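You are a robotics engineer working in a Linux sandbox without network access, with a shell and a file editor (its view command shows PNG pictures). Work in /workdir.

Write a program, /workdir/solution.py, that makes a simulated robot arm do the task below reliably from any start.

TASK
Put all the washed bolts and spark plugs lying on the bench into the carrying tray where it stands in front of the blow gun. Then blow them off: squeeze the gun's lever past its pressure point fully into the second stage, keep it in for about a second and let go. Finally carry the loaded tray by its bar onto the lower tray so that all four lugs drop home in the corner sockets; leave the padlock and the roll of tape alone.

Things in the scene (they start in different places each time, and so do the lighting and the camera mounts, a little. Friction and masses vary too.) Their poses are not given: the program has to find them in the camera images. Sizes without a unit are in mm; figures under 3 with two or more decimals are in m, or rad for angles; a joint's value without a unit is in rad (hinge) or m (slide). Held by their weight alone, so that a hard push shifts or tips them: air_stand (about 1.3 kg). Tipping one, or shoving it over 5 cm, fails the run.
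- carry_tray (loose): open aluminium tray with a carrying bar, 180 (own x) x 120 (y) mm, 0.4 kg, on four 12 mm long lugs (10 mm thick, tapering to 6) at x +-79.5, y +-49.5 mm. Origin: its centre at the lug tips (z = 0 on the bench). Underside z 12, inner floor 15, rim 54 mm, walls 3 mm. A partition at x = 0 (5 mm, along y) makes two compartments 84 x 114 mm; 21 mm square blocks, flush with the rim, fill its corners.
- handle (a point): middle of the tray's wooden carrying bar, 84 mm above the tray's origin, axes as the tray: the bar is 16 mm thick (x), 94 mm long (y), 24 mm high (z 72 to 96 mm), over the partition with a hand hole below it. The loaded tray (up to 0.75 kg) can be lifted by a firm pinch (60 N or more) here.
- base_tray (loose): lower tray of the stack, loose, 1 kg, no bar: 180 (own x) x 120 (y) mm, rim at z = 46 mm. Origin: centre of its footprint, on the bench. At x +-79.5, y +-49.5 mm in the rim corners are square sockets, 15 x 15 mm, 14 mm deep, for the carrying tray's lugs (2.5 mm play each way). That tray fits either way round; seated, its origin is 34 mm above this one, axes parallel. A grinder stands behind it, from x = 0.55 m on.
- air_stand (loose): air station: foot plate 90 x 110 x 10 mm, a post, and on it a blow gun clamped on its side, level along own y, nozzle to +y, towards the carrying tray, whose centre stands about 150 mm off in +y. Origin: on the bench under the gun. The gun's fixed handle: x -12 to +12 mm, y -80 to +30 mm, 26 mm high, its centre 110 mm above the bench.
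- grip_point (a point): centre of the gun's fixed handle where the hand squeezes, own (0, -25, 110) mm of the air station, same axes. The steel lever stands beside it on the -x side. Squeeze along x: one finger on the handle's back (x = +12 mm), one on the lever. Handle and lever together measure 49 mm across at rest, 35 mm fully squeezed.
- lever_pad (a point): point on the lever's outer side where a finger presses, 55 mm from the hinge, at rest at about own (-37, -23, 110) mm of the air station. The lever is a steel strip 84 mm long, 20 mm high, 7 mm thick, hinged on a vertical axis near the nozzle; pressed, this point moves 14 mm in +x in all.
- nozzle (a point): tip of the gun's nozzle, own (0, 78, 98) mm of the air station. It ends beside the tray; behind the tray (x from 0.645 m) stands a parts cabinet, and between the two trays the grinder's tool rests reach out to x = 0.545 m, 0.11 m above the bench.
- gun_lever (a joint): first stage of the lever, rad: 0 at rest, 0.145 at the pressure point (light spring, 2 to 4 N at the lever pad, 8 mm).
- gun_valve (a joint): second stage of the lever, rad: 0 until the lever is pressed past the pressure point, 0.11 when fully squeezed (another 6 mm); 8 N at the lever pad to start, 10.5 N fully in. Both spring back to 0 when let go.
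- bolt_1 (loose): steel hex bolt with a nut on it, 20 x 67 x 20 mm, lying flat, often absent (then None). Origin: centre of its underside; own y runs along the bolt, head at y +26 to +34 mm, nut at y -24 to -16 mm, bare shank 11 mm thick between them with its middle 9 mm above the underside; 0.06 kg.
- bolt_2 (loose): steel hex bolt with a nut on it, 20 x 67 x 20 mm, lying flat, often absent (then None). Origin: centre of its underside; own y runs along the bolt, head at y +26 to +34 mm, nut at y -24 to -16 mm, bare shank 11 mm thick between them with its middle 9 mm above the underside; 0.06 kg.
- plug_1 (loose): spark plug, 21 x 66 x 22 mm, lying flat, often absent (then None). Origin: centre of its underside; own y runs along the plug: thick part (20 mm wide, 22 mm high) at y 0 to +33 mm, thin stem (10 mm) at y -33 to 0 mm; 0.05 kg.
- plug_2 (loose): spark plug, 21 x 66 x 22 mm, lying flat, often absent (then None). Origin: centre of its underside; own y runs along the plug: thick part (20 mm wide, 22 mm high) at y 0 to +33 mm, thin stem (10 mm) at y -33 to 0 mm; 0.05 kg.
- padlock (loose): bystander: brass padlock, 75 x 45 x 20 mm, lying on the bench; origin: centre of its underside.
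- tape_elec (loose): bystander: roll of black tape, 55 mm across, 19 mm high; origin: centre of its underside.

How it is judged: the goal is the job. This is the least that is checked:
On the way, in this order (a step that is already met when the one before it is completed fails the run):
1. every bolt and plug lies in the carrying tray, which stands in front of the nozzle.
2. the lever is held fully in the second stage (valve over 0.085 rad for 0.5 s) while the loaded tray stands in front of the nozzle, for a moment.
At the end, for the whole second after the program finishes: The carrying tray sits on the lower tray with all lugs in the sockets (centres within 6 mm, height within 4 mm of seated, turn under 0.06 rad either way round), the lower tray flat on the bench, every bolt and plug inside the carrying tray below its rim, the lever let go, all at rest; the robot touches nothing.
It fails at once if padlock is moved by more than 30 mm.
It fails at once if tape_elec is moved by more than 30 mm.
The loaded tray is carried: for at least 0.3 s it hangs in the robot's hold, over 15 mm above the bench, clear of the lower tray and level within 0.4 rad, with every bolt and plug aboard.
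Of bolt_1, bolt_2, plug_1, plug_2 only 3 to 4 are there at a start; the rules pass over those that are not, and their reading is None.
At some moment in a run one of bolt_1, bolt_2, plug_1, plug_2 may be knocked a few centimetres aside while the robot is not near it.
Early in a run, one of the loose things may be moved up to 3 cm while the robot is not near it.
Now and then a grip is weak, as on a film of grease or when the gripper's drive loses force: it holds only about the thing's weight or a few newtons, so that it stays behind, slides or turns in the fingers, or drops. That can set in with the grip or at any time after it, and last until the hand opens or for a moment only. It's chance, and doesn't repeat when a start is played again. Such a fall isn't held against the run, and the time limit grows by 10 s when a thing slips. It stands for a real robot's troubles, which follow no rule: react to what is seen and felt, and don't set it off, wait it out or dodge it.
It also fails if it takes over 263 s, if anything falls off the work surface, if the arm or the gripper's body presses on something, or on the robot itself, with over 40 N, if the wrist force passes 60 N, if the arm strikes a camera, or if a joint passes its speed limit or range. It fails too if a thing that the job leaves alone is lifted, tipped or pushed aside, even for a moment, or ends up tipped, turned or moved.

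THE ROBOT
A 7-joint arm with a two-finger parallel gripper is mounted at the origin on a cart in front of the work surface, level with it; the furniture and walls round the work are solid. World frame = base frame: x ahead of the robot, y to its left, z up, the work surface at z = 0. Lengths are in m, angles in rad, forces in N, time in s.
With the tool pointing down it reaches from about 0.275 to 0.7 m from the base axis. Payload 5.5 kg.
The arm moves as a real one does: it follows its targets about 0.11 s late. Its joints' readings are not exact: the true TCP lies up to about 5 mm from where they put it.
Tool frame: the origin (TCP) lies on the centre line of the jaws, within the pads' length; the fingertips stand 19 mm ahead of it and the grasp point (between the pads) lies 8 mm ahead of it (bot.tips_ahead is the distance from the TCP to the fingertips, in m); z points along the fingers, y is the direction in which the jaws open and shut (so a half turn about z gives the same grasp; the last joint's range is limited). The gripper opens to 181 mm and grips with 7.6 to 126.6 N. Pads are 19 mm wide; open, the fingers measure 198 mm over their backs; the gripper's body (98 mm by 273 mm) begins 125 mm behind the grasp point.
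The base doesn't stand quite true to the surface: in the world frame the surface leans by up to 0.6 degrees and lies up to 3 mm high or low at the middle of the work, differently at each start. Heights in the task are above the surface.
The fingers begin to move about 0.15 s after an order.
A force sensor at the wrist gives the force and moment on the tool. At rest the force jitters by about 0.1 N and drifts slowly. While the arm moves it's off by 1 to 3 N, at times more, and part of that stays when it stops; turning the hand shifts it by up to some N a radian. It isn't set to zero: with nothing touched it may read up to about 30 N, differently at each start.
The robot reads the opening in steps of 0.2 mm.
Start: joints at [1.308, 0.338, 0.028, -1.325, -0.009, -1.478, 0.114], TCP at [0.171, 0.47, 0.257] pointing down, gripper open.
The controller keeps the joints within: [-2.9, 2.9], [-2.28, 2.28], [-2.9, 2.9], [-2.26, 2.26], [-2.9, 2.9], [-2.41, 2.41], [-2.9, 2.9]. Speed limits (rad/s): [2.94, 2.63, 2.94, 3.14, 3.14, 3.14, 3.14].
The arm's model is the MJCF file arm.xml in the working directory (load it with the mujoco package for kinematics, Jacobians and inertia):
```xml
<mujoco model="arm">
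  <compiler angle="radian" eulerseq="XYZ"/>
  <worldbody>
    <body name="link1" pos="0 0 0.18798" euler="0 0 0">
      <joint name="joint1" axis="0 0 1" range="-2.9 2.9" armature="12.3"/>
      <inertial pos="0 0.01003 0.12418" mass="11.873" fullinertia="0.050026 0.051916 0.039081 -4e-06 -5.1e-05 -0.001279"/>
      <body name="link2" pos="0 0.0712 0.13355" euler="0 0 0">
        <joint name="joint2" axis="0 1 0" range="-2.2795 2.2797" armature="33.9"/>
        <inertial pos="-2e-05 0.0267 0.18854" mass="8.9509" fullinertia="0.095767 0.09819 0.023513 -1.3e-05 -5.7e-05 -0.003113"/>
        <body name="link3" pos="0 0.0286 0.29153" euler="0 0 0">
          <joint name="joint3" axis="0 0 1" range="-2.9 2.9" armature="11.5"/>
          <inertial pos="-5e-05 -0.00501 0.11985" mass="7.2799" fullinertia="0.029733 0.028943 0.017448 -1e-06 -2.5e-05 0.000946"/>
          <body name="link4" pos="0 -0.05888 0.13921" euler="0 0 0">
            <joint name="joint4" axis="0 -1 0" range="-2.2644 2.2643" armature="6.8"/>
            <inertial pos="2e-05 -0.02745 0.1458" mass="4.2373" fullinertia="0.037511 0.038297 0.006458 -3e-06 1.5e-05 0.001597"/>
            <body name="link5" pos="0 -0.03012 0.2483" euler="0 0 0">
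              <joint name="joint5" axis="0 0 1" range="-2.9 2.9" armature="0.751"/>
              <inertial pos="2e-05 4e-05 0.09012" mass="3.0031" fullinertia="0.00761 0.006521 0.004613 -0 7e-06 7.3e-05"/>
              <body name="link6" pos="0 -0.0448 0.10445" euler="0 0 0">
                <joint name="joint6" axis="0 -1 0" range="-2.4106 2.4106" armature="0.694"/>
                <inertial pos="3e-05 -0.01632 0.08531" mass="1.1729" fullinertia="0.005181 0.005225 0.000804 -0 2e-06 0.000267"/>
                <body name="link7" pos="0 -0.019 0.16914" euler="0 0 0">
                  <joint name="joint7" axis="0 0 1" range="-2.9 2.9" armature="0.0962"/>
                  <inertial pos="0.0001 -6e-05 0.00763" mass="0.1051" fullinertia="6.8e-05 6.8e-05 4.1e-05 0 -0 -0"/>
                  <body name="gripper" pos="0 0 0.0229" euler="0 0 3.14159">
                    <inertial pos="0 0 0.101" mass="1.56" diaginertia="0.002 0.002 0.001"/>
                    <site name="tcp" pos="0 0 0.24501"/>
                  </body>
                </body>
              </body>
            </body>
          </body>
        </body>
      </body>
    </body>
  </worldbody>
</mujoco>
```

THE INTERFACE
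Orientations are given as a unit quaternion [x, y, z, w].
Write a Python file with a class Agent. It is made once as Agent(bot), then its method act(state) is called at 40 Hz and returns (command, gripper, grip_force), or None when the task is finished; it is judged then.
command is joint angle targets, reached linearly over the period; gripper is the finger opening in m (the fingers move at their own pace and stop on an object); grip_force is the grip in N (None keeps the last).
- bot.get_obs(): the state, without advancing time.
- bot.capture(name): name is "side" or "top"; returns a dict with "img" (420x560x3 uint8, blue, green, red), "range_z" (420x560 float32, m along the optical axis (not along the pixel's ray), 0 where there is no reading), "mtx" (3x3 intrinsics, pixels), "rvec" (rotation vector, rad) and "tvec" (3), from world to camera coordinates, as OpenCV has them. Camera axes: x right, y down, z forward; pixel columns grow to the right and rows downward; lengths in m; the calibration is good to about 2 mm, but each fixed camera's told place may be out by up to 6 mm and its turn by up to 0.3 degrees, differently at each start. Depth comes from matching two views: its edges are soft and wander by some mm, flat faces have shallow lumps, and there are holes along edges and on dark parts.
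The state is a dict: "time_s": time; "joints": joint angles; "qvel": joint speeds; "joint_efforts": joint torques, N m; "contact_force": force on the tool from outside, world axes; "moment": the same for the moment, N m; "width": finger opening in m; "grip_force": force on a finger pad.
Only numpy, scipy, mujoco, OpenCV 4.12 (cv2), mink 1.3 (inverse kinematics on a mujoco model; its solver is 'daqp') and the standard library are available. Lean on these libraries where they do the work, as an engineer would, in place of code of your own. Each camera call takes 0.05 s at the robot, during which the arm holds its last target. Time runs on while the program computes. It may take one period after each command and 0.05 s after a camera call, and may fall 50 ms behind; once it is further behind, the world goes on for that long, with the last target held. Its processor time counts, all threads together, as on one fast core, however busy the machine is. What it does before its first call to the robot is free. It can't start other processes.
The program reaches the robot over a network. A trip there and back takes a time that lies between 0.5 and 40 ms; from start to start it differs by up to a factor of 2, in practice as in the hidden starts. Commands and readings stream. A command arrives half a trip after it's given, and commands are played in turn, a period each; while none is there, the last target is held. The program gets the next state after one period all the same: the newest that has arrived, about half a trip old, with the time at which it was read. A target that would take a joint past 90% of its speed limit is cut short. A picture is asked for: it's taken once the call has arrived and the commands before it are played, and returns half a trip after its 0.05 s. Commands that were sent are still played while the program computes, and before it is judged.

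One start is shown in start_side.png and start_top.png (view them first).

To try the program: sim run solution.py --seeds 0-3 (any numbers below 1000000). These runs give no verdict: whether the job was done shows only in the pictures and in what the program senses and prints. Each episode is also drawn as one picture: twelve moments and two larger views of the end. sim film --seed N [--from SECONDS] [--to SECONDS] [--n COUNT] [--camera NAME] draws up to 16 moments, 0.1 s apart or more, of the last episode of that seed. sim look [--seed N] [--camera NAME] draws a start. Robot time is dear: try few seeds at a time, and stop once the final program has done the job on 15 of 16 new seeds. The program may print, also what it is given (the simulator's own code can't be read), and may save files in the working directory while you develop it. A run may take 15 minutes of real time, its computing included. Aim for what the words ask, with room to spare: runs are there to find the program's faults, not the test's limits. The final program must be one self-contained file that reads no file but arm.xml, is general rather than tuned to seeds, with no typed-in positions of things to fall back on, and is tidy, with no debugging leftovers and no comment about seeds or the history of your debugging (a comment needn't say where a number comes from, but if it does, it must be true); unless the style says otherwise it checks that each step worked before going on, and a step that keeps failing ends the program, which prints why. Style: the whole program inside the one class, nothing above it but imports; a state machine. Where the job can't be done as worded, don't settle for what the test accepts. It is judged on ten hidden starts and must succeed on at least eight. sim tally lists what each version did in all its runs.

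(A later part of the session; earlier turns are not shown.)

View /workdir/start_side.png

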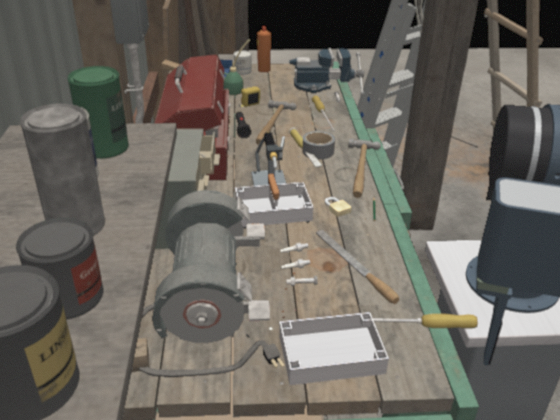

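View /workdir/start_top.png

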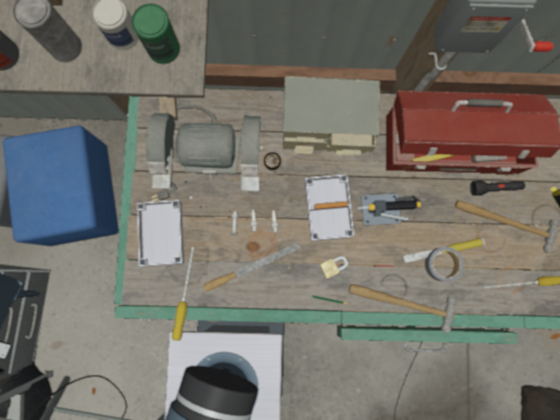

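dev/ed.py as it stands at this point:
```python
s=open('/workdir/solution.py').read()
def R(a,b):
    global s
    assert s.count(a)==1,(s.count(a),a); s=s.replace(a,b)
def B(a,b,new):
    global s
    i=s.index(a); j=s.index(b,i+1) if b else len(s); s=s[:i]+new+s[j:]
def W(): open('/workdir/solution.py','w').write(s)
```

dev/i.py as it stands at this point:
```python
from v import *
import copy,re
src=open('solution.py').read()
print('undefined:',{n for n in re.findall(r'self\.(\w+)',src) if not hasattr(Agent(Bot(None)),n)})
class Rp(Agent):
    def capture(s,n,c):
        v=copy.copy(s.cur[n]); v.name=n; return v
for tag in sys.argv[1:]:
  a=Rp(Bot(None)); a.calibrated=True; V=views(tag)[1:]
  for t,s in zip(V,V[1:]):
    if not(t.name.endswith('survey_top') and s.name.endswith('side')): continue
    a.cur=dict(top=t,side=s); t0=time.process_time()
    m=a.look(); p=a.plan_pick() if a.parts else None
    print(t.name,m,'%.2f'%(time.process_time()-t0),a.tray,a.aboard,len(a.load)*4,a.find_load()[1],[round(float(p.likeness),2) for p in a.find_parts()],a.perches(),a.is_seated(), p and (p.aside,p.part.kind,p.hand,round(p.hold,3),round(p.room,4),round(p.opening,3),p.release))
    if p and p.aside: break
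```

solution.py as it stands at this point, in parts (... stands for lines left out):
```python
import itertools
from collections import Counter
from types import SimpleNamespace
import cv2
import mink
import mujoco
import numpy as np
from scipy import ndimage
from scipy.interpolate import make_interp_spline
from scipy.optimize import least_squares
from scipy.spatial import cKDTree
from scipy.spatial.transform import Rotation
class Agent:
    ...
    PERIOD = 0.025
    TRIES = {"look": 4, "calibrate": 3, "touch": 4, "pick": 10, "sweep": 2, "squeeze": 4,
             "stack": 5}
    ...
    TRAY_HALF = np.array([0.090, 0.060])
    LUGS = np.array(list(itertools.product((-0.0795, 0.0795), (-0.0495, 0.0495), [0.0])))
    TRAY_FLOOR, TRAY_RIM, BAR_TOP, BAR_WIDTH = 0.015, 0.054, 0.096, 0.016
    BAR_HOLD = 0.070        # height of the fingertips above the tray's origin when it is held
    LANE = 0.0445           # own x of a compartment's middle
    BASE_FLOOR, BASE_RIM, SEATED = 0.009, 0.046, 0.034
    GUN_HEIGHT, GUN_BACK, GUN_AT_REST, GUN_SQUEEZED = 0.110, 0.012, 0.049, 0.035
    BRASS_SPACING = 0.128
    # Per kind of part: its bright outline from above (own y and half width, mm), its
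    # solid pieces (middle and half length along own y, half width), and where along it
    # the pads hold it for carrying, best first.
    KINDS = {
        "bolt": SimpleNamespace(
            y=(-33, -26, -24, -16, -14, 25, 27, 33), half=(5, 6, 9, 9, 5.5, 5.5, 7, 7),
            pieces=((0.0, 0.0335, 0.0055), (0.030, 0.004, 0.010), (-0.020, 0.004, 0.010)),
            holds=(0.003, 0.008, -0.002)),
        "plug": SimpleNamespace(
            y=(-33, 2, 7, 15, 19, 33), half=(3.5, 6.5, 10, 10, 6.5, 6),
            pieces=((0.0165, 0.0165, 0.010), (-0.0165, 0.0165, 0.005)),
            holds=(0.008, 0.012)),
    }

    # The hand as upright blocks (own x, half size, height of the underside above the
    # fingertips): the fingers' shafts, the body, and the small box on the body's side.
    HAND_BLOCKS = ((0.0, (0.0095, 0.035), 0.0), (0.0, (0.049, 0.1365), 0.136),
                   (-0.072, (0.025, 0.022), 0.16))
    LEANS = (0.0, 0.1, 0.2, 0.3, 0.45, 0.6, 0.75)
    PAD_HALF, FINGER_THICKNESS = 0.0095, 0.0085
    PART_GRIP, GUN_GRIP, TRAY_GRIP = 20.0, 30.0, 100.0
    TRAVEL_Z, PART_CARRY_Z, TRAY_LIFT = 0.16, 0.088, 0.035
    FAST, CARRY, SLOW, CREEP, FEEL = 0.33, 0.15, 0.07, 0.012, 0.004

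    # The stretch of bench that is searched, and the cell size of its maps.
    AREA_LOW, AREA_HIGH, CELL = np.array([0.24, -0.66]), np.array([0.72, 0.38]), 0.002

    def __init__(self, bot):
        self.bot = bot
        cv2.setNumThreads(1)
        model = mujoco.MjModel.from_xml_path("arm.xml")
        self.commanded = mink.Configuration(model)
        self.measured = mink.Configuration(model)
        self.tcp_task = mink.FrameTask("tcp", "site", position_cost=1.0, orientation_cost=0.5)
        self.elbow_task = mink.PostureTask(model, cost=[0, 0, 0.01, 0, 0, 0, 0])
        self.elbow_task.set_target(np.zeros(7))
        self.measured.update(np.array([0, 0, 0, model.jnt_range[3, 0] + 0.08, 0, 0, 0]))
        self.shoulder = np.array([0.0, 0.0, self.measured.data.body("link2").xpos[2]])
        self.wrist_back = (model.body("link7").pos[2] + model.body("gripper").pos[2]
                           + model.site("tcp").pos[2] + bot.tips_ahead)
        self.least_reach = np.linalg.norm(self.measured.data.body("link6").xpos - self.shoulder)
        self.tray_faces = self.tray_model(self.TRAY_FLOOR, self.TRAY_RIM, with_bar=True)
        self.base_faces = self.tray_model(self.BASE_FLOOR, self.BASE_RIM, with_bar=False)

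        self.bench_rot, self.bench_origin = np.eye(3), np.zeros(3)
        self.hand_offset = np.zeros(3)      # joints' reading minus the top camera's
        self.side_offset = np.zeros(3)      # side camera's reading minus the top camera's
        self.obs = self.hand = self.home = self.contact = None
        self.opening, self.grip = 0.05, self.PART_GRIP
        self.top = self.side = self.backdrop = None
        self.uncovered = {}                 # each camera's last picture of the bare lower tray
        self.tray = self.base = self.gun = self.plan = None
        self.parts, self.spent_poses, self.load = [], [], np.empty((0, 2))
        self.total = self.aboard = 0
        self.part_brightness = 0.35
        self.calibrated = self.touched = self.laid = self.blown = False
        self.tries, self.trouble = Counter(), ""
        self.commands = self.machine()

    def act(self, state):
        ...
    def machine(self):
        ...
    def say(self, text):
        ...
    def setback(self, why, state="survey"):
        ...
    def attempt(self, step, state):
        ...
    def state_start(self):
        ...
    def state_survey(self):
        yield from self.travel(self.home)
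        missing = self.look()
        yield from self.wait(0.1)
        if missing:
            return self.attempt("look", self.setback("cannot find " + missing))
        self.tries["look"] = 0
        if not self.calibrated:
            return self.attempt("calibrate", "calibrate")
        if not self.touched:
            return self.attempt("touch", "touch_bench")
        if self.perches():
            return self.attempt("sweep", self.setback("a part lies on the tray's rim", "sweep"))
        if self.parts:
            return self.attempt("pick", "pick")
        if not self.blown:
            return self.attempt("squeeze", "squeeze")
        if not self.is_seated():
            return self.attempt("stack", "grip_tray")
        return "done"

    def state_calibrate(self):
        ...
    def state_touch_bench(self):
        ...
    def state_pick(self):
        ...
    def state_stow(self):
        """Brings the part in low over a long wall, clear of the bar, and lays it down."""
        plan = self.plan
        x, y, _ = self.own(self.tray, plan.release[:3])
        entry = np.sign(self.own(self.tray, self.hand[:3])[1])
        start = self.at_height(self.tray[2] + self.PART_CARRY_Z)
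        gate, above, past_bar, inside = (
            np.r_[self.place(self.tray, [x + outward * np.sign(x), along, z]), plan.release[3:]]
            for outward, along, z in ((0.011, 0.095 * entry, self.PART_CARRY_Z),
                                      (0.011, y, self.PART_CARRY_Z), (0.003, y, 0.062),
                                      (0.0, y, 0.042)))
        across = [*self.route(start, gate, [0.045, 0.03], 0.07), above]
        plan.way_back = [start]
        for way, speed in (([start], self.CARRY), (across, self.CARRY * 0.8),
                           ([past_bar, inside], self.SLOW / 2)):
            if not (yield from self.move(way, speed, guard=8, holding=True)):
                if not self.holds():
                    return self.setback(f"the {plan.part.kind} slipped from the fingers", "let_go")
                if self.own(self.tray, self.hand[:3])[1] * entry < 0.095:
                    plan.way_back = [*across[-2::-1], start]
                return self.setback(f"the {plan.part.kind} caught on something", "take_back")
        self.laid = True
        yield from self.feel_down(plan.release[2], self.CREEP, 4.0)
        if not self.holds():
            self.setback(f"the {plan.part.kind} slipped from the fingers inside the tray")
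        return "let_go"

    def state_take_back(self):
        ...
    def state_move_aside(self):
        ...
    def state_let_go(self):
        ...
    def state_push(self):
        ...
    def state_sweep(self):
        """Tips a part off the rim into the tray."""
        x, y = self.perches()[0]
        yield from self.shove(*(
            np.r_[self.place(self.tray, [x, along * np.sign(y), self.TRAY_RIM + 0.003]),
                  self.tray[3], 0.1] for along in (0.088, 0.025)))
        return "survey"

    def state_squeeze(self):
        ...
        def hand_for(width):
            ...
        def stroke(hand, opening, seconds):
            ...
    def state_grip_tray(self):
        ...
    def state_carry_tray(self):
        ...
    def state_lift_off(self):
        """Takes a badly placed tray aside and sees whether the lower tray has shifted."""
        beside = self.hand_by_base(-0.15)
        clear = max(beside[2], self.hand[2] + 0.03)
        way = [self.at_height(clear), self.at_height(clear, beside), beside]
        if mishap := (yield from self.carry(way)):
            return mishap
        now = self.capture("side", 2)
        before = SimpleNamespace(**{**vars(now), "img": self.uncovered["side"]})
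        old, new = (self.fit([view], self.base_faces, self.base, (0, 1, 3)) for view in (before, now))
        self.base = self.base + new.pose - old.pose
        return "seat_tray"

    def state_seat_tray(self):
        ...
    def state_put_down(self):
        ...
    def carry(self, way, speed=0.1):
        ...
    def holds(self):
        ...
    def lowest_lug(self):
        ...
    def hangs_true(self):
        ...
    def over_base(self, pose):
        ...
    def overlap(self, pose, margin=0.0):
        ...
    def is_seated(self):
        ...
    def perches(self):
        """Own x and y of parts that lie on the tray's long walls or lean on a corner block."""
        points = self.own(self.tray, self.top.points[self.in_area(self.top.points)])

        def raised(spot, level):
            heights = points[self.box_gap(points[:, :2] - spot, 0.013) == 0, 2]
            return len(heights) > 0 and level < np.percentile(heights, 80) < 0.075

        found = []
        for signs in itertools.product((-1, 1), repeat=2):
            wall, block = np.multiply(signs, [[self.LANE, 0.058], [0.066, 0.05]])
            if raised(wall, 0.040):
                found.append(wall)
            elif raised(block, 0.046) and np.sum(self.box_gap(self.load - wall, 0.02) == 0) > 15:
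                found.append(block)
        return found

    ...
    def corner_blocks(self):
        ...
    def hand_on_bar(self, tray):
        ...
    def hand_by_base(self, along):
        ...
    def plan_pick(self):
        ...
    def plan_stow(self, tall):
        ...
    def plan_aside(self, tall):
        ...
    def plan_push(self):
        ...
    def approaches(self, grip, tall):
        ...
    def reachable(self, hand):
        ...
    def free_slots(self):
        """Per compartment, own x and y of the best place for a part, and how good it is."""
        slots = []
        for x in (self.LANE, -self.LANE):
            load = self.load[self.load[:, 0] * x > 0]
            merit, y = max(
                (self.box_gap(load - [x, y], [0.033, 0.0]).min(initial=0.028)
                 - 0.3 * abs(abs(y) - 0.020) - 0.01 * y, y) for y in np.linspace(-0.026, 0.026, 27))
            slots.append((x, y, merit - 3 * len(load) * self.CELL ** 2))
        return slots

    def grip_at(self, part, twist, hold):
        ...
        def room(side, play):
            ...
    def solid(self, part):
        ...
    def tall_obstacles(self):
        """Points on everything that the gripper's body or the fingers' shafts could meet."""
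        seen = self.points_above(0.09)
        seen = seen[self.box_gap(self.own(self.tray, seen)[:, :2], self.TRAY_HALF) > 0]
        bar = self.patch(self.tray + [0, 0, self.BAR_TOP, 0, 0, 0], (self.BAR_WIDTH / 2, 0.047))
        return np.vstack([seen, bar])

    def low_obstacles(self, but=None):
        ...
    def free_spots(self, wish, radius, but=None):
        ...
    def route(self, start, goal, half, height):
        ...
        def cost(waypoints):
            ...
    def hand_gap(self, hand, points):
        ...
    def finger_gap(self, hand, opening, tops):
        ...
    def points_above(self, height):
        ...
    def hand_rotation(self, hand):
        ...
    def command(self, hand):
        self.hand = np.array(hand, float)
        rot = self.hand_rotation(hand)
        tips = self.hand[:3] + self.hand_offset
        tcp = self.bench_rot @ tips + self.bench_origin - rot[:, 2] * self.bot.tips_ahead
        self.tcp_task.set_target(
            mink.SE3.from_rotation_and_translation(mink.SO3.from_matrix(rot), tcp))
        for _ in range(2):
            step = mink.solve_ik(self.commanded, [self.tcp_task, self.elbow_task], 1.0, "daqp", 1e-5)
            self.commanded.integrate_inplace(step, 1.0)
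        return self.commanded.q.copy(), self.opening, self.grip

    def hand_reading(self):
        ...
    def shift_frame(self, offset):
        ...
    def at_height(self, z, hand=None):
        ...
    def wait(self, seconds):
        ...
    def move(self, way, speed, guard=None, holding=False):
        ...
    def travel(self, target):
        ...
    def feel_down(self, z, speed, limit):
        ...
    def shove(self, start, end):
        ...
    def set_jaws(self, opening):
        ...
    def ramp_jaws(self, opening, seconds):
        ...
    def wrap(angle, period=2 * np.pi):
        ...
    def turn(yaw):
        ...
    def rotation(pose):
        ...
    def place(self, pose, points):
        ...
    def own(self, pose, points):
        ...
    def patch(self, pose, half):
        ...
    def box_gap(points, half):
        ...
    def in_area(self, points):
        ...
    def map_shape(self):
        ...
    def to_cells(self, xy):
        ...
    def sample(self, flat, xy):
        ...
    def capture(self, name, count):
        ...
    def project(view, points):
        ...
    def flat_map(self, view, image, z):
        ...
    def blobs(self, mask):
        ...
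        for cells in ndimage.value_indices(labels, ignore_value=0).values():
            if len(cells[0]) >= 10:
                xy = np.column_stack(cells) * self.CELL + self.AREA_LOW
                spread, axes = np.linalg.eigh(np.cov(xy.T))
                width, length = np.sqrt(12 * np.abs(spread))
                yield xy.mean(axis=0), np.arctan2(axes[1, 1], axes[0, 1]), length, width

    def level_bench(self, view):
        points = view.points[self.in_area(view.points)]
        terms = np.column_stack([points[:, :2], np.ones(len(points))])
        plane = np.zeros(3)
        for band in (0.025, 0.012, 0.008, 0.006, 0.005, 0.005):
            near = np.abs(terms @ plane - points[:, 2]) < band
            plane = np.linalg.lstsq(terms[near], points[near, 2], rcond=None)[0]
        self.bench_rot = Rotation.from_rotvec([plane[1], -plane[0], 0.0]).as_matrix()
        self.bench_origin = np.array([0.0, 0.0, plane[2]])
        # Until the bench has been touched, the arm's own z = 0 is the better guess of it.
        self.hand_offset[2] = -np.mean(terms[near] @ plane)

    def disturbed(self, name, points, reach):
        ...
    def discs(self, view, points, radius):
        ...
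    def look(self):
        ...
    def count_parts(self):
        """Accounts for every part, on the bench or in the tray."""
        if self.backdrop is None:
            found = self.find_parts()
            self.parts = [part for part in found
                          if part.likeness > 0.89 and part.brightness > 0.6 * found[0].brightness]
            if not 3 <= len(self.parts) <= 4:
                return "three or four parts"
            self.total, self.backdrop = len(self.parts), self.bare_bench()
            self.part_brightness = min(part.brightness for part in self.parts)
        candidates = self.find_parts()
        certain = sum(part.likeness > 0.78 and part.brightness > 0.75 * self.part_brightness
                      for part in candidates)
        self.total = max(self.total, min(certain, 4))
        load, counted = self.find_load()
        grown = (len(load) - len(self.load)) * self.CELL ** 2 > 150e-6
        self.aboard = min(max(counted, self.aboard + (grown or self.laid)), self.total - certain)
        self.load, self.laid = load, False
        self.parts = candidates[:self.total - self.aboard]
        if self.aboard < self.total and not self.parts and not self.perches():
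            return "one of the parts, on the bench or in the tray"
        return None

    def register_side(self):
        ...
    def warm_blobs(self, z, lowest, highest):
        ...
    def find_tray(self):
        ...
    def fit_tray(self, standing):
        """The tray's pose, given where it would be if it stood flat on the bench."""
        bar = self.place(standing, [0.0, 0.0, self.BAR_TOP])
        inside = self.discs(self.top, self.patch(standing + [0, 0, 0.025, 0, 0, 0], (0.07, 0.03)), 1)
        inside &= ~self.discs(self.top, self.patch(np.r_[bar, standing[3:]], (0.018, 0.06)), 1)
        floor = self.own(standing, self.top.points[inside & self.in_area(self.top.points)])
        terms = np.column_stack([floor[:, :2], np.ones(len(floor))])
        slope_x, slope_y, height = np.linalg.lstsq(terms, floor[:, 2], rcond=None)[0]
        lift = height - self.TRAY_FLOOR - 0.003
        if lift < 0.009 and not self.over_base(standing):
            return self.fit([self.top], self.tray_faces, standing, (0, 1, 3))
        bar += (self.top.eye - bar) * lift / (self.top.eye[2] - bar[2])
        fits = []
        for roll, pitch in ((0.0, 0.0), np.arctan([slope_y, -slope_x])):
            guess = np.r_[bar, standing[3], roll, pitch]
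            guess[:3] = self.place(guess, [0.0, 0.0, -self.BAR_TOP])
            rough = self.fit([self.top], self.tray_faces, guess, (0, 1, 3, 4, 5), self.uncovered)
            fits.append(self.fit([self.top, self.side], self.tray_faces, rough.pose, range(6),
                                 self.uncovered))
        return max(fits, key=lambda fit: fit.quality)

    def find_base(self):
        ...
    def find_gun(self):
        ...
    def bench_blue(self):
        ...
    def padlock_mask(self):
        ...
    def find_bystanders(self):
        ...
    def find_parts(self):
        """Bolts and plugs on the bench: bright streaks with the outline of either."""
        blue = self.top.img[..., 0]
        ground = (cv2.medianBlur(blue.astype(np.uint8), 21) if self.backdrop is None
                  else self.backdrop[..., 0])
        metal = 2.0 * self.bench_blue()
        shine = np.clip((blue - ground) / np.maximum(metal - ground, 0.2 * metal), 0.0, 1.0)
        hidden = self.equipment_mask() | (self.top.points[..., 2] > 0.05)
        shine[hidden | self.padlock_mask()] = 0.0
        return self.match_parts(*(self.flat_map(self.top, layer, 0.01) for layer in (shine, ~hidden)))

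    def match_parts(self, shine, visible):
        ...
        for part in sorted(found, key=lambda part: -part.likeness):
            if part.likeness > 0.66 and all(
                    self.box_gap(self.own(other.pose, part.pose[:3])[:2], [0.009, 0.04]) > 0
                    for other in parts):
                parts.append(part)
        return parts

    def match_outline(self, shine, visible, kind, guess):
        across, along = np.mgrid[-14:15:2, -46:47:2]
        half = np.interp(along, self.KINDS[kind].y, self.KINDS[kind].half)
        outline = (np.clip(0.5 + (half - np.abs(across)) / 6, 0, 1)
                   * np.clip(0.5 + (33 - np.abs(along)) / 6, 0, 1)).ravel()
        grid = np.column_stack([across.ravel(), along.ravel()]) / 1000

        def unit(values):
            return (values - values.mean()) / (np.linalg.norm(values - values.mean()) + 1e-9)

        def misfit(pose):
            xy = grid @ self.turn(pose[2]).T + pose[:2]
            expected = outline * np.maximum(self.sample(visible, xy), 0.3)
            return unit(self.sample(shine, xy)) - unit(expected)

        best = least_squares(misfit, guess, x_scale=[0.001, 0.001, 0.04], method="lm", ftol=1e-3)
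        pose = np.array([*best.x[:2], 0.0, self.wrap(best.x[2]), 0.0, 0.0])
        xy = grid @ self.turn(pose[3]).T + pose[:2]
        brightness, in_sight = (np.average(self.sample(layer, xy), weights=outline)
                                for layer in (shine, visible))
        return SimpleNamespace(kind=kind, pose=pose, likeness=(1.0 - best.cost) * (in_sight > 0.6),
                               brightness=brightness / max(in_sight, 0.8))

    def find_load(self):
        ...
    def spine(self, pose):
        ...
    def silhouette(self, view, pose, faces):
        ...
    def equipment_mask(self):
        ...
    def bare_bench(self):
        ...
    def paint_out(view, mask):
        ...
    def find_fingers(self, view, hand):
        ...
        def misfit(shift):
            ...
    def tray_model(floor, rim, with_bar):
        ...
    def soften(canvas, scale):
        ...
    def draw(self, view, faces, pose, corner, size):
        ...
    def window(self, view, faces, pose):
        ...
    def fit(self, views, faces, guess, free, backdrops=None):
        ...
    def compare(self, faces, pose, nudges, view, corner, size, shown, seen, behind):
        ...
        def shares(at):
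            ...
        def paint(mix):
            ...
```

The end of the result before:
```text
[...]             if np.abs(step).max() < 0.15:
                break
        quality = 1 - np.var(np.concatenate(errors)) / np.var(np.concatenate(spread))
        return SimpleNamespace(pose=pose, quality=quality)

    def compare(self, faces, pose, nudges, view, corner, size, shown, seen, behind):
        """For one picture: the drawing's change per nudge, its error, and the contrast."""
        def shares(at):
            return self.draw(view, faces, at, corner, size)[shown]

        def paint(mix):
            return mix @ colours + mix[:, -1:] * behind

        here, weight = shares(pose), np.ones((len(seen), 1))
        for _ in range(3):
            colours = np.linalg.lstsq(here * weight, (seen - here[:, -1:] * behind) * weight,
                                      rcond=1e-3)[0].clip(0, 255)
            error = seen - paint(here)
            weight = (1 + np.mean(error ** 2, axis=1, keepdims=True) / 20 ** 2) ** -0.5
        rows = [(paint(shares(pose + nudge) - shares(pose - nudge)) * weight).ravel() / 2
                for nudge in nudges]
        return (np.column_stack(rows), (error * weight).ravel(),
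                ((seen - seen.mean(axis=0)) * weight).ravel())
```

```bash
cd /workdir/dev; cat > p14.py <<'E'
from ed import *
R('''        points = self.own(self.tray, self.top.points[self.in_area(self.top.points)])
''','''        points = self.top.points[self.in_area(self.top.points)]
        off_gun = self.box_gap(self.own(self.gun, points)[:, :2], [0.0, self.NOZZLE[1]]) > 0.025
        points = self.own(self.tray, points[off_gun])
''')
R("len(heights) > 0 and","len(heights) > 30 and")
R("    BRASS_SPACING = 0.128\n","    NOZZLE = (0.0, 0.103, -0.012)       # from the gun's grip point\n    BRASS_SPACING = 0.128               # between the fittings at the gun's two ends\n")
R("return np.vstack([seen, bar])","return np.vstack([seen, bar, self.place(self.gun, self.NOZZLE)])")
B('        """Per compartment, own x','            slots.append','''        """Per half compartment, own x and y of the best place for a part, and its merit."""
        slots = []
        for x, side in itertools.product((self.LANE, -self.LANE), (-1, 1)):
            load = self.load[self.load[:, 0] * x > 0]
            merit, y = max((self.box_gap(load - [x, y], [0.033, 0.0]).min(initial=0.028)
                            - 0.3 * abs(abs(y) - 0.020) - 0.01 * y, y)
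                           for y in side * np.linspace(0.0, 0.026, 14))
''')
B("        self.obs = self.hand = self.home","        self.commands =",'''        self.obs = None
        self.hand = self.home = None        # commanded hand pose; pose clear of both cameras
        self.contact = None                 # hand pose at the last touch
        self.opening, self.grip = 0.05, self.PART_GRIP

        self.top = self.side = None         # pictures of the last survey
        self.backdrop = None                # top picture of the bench without the loose things
        self.uncovered = {}                 # each camera's last picture of the bare lower tray
        self.tray = self.base = self.gun = None
        self.parts, self.part_brightness = [], 0.35
        self.load = np.empty((0, 2))        # covered cells of the carrying tray's floor
        self.total = self.aboard = 0

        self.plan, self.spent_poses = None, []
        self.laid = self.dropped = False    # what became of the part last carried
        self.calibrated = self.touched = self.blown = False
        self.tries, self.trouble = Counter(), ""
''')
R('''                if not self.holds():
                    return self.setback(f"the {plan.part.kind} slipped from the fingers", "let_go")''','''                if not self.holds():
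                    self.dropped = True
                    return self.setback(f"the {plan.part.kind} slipped from the fingers", "let_go")''')
R('''        self.aboard = min(max(counted, self.aboard + (grown or self.laid)), self.total - certain)
        self.load, self.laid = load, False
''','''        arrived = self.laid or (self.dropped and grown)
        self.aboard = max(min(max(counted, self.aboard + arrived), self.total - certain), 0)
        self.load, self.laid, self.dropped = load, False, False
''')
R('''        x, y = self.perches()[0]
''','''        x, y = self.perches()[0]
        self.dropped = True
''')
R("        old, new = (self.fit([view], self.base_faces, self.base, (0, 1, 3)) for view in (before, now))","        old, new = (self.fit([view], self.base_faces, self.base, (0, 1, 3))\n                    for view in (before, now))")
R('''        for _ in range(2):
            step = mink.solve_ik(self.commanded, [self.tcp_task, self.elbow_task], 1.0, "daqp", 1e-5)''','''        tasks = [self.tcp_task, self.elbow_task]
        for _ in range(2):
            step = mink.solve_ik(self.commanded, tasks, 1.0, "daqp", 1e-5)''')
R("        inside = self.discs(self.top, self.patch(standing + [0, 0, 0.025, 0, 0, 0], (0.07, 0.03)), 1)","        middle = self.patch(standing + [0, 0, 0.025, 0, 0, 0], (0.07, 0.03))\n        inside = self.discs(self.top, middle, 1)")
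R("self.match_parts(*(self.flat_map(self.top, layer, 0.01) for layer in (shine, ~hidden)))","self.match_parts(self.flat_map(self.top, shine, 0.01),\n                                self.flat_map(self.top, ~hidden, 0.01))")
R('''        return "done"
''','''        self.say(f"{self.aboard} of {self.total} parts aboard; the tray sits "
                 f"{1000 * np.hypot(*(self.tray - self.base)[:2]):.1f} mm off centre, "
                 f"{1000 * self.tray[2]:.1f} mm up")
        return "done"
''')
R("    PART_GRIP, GUN_GRIP, TRAY_GRIP = 20.0, 30.0, 100.0\n","\n    # Grip forces, heights and speeds.\n    PART_GRIP, GUN_GRIP, TRAY_GRIP = 20.0, 30.0, 100.0\n")
R("        self.measured.update(np.array([0, 0, 0, model","        # With the elbow nearly folded, the wrist is as close to the shoulder as it may come.\n        self.measured.update(np.array([0, 0, 0, model")
R('''    def match_outline(self, shine, visible, kind, guess):
''','''    def match_outline(self, shine, visible, kind, guess):
        """Fits one kind's outline to the map; likeness is their correlation."""
''')
R('''    def level_bench(self, view):
''','''    def level_bench(self, view):
        """Sets the bench frame from the plane on which most of the depth picture lies."""
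''')
W()
E
python p14.py; cd ..; OMP_NUM_THREADS=1 python dev/i.py r48117 | cut -c1-200;  awk 'length>100' solution.py; time sim run solution.py --seeds 100-105
```

```text
undefined: set()
002_survey_top None 0.68 [ 0.5209 -0.2843  0.      0.0379  0.      0.    ] 0 0 0 [0.96, 0.96, 0.96] [] False (False, 'bolt', array([ 0.4723, -0.0779,  0.0025, -0.0305,  0.    ]), 0.003, 0.006, np.floa
007_survey_top None 0.49 [ 0.5209 -0.2843  0.      0.0379  0.      0.    ] 0 0 0 [0.96, 0.96, 0.96] [] False (False, 'bolt', array([ 0.4723, -0.0779,  0.0025, -0.0318,  0.    ]), 0.003, 0.006, np.floa
011_survey_top None 0.42 [ 0.5209 -0.2843  0.      0.0376  0.      0.    ] 1 700 1 [0.96, 0.96] [array([-0.066,  0.05 ])] False (False, 'bolt', array([ 0.4558, -0.1417,  0.0025,  0.0502,  0.    ]), 0.
013_survey_top None 0.43 [ 0.521  -0.2844  0.      0.0384  0.      0.    ] 1 1204 1 [0.96, 0.96] [] False (False, 'bolt', array([ 0.4558, -0.1417,  0.0025,  0.0501,  0.    ]), 0.003, 0.006, np.float64
017_survey_top None 0.55 [ 0.521  -0.2844  0.      0.0388  0.      0.    ] 2 2040 2 [0.96] [] False (True, 'plug', array([ 0.5111,  0.0976,  0.0044, -0.3124,  0.2   ]), 0.0, 0.006, np.float64(0.049), 
seed 100: ran (149.1 s, 6.77 s of it while the program computed)
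  peaks (forces smoothed over 0.04 s; joint_speed as a share of its limit): {'wrist_N': 13.09, 'joint_speed': 0.63}
  printed:
    [147.5 s] 3 of 3 parts aboard; the tray sits 1.6 mm off centre, 34.0 mm up
    [147.5 s] job done
seed 101: ran (149.42 s, 5.86 s of it while the program computed)
  peaks (forces smoothed over 0.04 s; joint_speed as a share of its limit): {'wrist_N': 14.08, 'joint_speed': 0.67}
  printed:
    [147.8 s] 4 of 4 parts aboard; the tray sits 1.5 mm off centre, 34.2 mm up
    [147.8 s] job done
seed 102: ran (169.38 s, 7.69 s of it while the program computed)
  peaks (forces smoothed over 0.04 s; joint_speed as a share of its limit): {'wrist_N': 14.01, 'joint_speed': 0.67}
  printed:
    [167.8 s] 4 of 4 parts aboard; the tray sits 1.3 mm off centre, 34.1 mm up
    [167.8 s] job done
seed 103: ran (154.62 s, 7.12 s of it while the program computed)
  peaks (forces smoothed over 0.04 s; joint_speed as a share of its limit): {'wrist_N': 39.14, 'joint_speed': 0.69}
  printed:
    [ 25.1 s] the bolt has moved
    [153.0 s] 3 of 3 parts aboard; the tray sits 2.0 mm off centre, 34.2 mm up
    [153.0 s] job done
seed 104: ran (161.67 s, 6.6 s of it while the program computed)
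  peaks (forces smoothed over 0.04 s; joint_speed as a share of its limit): {'wrist_N': 11.71, 'joint_speed': 0.63}
  printed:
    [ 50.5 s] the bolt slipped from the fingers
    [160.1 s] 4 of 4 parts aboard; the tray sits 1.1 mm off centre, 34.2 mm up
    [160.1 s] job done
seed 105: ran (131.11 s, 6.35 s of it while the program computed)
  peaks (forces smoothed over 0.04 s; joint_speed as a share of its limit): {'wrist_N': 12.13, 'joint_speed': 0.67}
  printed:
    [129.5 s] 3 of 3 parts aboard; the tray sits 1.5 mm off centre, 34.0 mm up
    [129.5 s] job done
seed 100 drawn, picture: /workdir/pics/film_40_100.png
seed 101 drawn, picture: /workdir/pics/film_40_101.png
seed 102 drawn, picture: /workdir/pics/film_40_102.png
seed 103 drawn, picture: /workdir/pics/film_40_103.png
seed 104 drawn, picture: /workdir/pics/film_40_104.png
seed 105 drawn, picture: /workdir/pics/film_40_105.png
6 run

real	6m52.475s
user	0m0.031s
sys	0m0.000s
```

View /workdir/pics/film_40_103.png

```bash
cd /workdir; sim tally | tail -3; python dev/mk.py; sim run dev/dbg.py --seeds 103 | sed 's/base \[.*gun \[[^]]*\]//' | cut -c1-250 | tee /tmp/o; T=$(grep TAG /tmp/o | awk '{print $2}'); python - $T <<'E'
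import numpy as np,sys
np.set_printoptions(precision=3,linewidth=200,suppress=True)
G=np.load(f'data/{sys.argv[1]}/log.npy');F=np.linalg.norm(G[:,11:14]-G[0,11:14],axis=1);i=F.argmax();print(np.c_[G[:,0],G[:,6:11],G[:,11:14]-G[0,11:14],G[:,14]][i-8:i+6])
E
```

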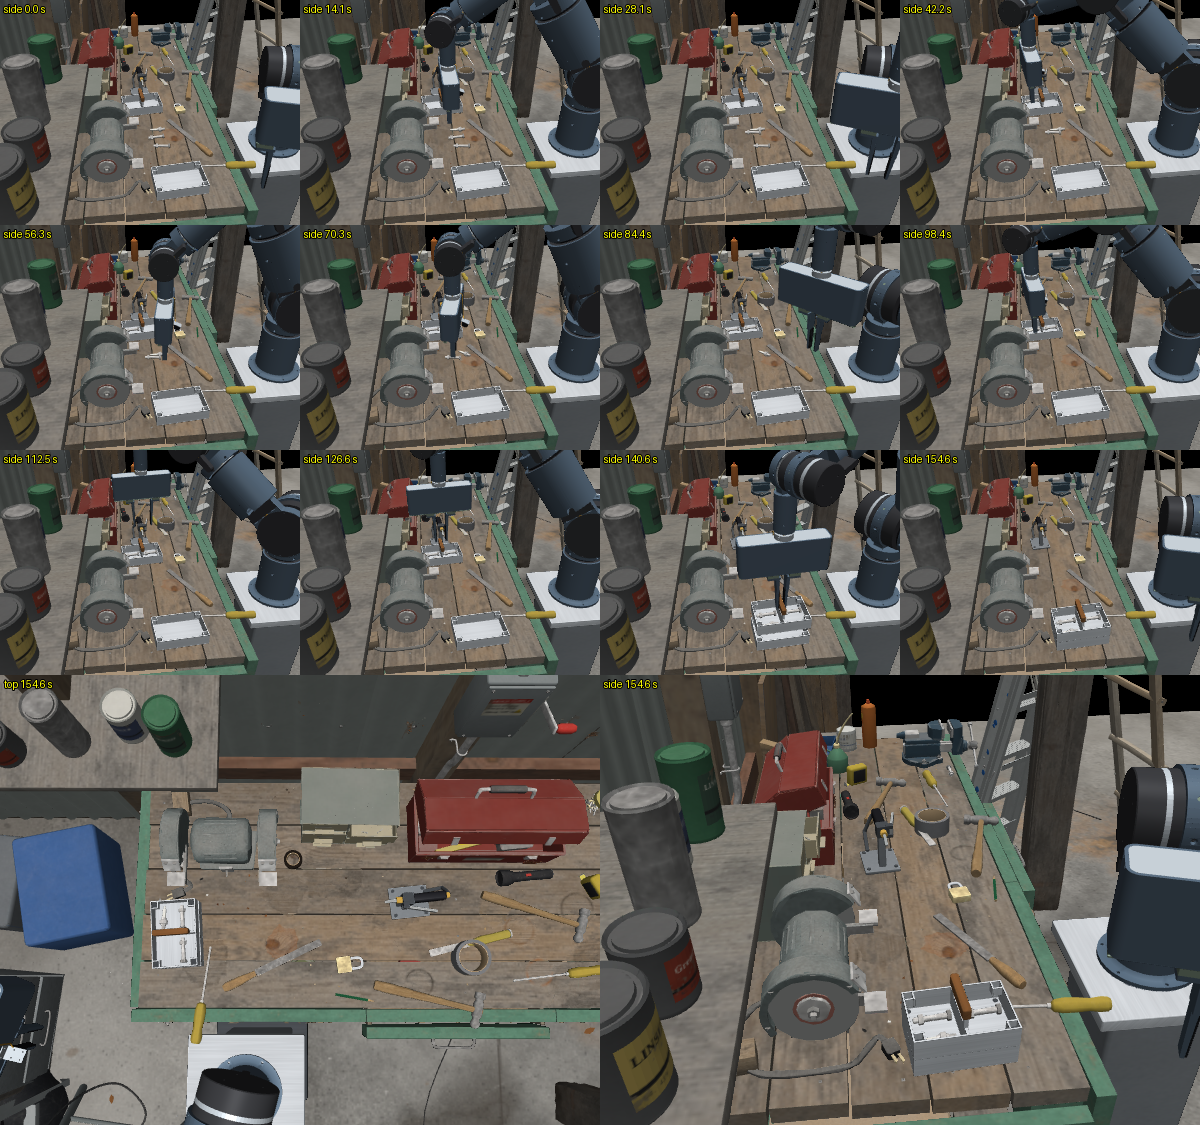

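```text
version 13, dev/dbg.py: 1 runs, on seeds 8; peak wrist force 14 N, highest fall 5 mm, largest shift of a thing to be left alone 0 mm
version 14, dev/dbg.py: 1 runs, on seeds 8; peak wrist force 14 N, highest fall 4 mm, largest shift of a thing to be left alone 0 mm
version 15, solution.py as it stands: 6 runs, on seeds 100-105; peak wrist force 39 N, highest fall 0 mm, largest shift of a thing to be left alone 0 mm
seed 103: ran (154.07 s, 6.59 s of it while the program computed)
  peaks (forces smoothed over 0.04 s; joint_speed as a share of its limit): {'wrist_N': 39.43, 'joint_speed': 0.69}
  printed:
    TAG r61944
    [  2.4 s] survey -> calibrate aboard 0/3 area 0 tray [ 0.5212 -0.2952  0.      0.1018  0.      0.    ]  [('plug', [0.466, -0.119, 1.387], 0.97), ('bolt', [0.477, -0.068, 1.622], 0.96), ('bolt', [0.461, -0.008, 1.412], 0.95)]
    [ 17.2 s] touch_bench -> survey [ 0.0016 -0.0093  0.0049]
    [ 21.9 s] survey -> pick aboard 0/3 area 0 tray [ 0.5213 -0.2952  0.      0.1019  0.      0.    ]  [('plug', [0.466, -0.119, 1.388], 0.97), ('bolt', [0.477, -0.068, 1.622], 0.96), ('bolt', [0.461, -0.008, 1.408], 0.95)]
    [ 25.0 s] the bolt has moved
    [ 25.0 s] pick -> survey bolt [ 0.4741 -0.0679  0.0025  0.0509  0.    ] to [ 0.0415 -0.02    0.019 ] sc 0.049 w 0.0369
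    [ 29.1 s] survey -> pick aboard 0/3 area 0 tray [ 0.5212 -0.2953  0.      0.1018  0.      0.    ]  [('plug', [0.466, -0.119, 1.372], 0.95), ('bolt', [0.461, -0.008, 1.407], 0.95), ('bolt', [0.488, -0.102, 1.366], 0.93)]
    [ 36.1 s] pick -> stow bolt [ 0.458  -0.0079  0.0025 -0.1641  0.    ] to [ 0.0415 -0.02    0.019 ] sc 0.049 w 0.0103
    [ 49.8 s] survey -> pick aboard 1/3 area 744 tray [ 0.5213 -0.2953  0.      0.102   0.      0.    ]  [('plug', [0.466, -0.119, 1.372], 0.95), ('bolt', [0.488, -0.102, 1.361], 0.93)]
    [ 57.0 s] pick -> move_aside plug [ 0.4344 -0.113   0.0025 -0.199   0.    ] to [-0.1284  0.1682  0.0035] sc 0.037 w 0.0128
    [ 66.4 s] survey -> pick aboard 1/3 area 740 tray [ 0.5213 -0.2952  0.      0.1019  0.      0.    ]  [('plug', [0.434, -0.125, 0.708], 0.98), ('bolt', [0.488, -0.101, 1.354], 0.97)]
    [ 73.5 s] pick -> stow bolt [ 0.4855 -0.1007  0.0025 -0.2165  0.    ] to [-0.0475 -0.02    0.019 ] sc 0.046 w 0.0103
    [ 86.1 s] survey -> pick aboard 2/3 area 1832 tray [ 0.5213 -0.2953  0.      0.102   0.      0.    ]  [('plug', [0.434, -0.125, 0.714], 0.98)]
    [ 93.8 s] pick -> stow plug [ 0.4289 -0.1191  0.0025 -0.8572  0.    ] to [0.0365 0.022  0.019 ] sc 0.045 w 0.0199
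    [106.3 s] survey -> squeeze aboard 3/3 area 2168 tray [ 0.5213 -0.2953  0.      0.1016  0.      0.    ]  []
    [122.9 s] survey -> grip_tray aboard 3/3 area 2160 tray [ 0.5213 -0.2953  0.      0.1016  0.      0.    ]  []
    [131.1 s]    held: at [ 0.5191 -0.2956  0.0365] slip [ 0.0023 -0.0008 -0.0011  0.002   0.0234] pitch 0.012 q 0.917
    [133.9 s]    held: at [ 0.4149 -0.1252  0.0374] slip [ 0.002   0.0006 -0.0025 -0.0032  0.0194] pitch 0.009 q 0.933
    [136.5 s]    held: at [0.4311 0.0447 0.0382] slip [ 0.002   0.0027 -0.003  -0.0011  0.0204] pitch 0.011 q 0.962
    [137.8 s]    held: at [0.4315 0.0449 0.0632] slip [ 0.0018  0.0032 -0.0028 -0.0027  0.0207] pitch 0.007 q 0.960
    [140.2 s]    held: at [0.4208 0.1922 0.0596] slip [ 0.0012  0.0048 -0.0032 -0.0028  0.0199] pitch 0.009 q 0.973
    [141.7 s]    held: at [0.4224 0.1997 0.0555] slip [ 0.0011  0.0039 -0.0042 -0.002   0.0186] pitch 0.010 q 0.969
    [147.7 s] put_down -> let_go contact [0.4243 0.2051 0.1001 1.6425 0.0001]
    [152.4 s] 3 of 3 parts aboard; the tray sits 2.2 mm off centre, 34.1 mm up
    [152.4 s] survey -> done aboard 3/3 area 2504 tray [ 0.4229  0.2008  0.0341  0.0758 -0.005   0.0041]  []
    [152.4 s] job done
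seed 103 drawn, picture: /workdir/pics/film_41_103.png
1 run
[[61.167  0.376 -0.142  0.009 -0.2    0.    -0.466 -0.601 -0.381  0.013]
 [61.192  0.376 -0.142  0.009 -0.2   -0.    -0.478 -0.262 -0.113  0.013]
 [61.217  0.376 -0.142  0.009 -0.2    0.    -0.84  -0.465  0.595  0.013]
 [61.242  0.376 -0.142  0.008 -0.2    0.    -0.852 -0.305  1.142  0.013]
 [61.267  0.376 -0.142  0.008 -0.2    0.    -1.14  -0.332  1.813  0.013]
 [61.292  0.376 -0.142  0.008 -0.2    0.    -0.809 -0.014  2.618  0.013]
 [61.317  0.376 -0.142  0.007 -0.2    0.    -1.304  0.35  13.339  0.013]
 [61.342  0.376 -0.142  0.007 -0.2   -0.    -2.977  1.932 32.405  0.013]
 [61.367  0.376 -0.142  0.007 -0.2   -0.    -3.781  2.646 44.222  0.013]
 [61.392  0.376 -0.142  0.007 -0.2   -0.    -3.425  2.32  41.468  0.013]
 [61.417  0.376 -0.142  0.007 -0.2   -0.    -3.355  2.232 42.027  0.013]
 [61.442  0.376 -0.142  0.007 -0.2   -0.    -1.182  1.121 33.842  0.013]
 [61.467  0.376 -0.142  0.007 -0.2   -0.     2.066 -0.252 24.101  0.013]
 [61.492  0.376 -0.142  0.007 -0.2   -0.     3.12  -0.659 16.994  0.013]]
```

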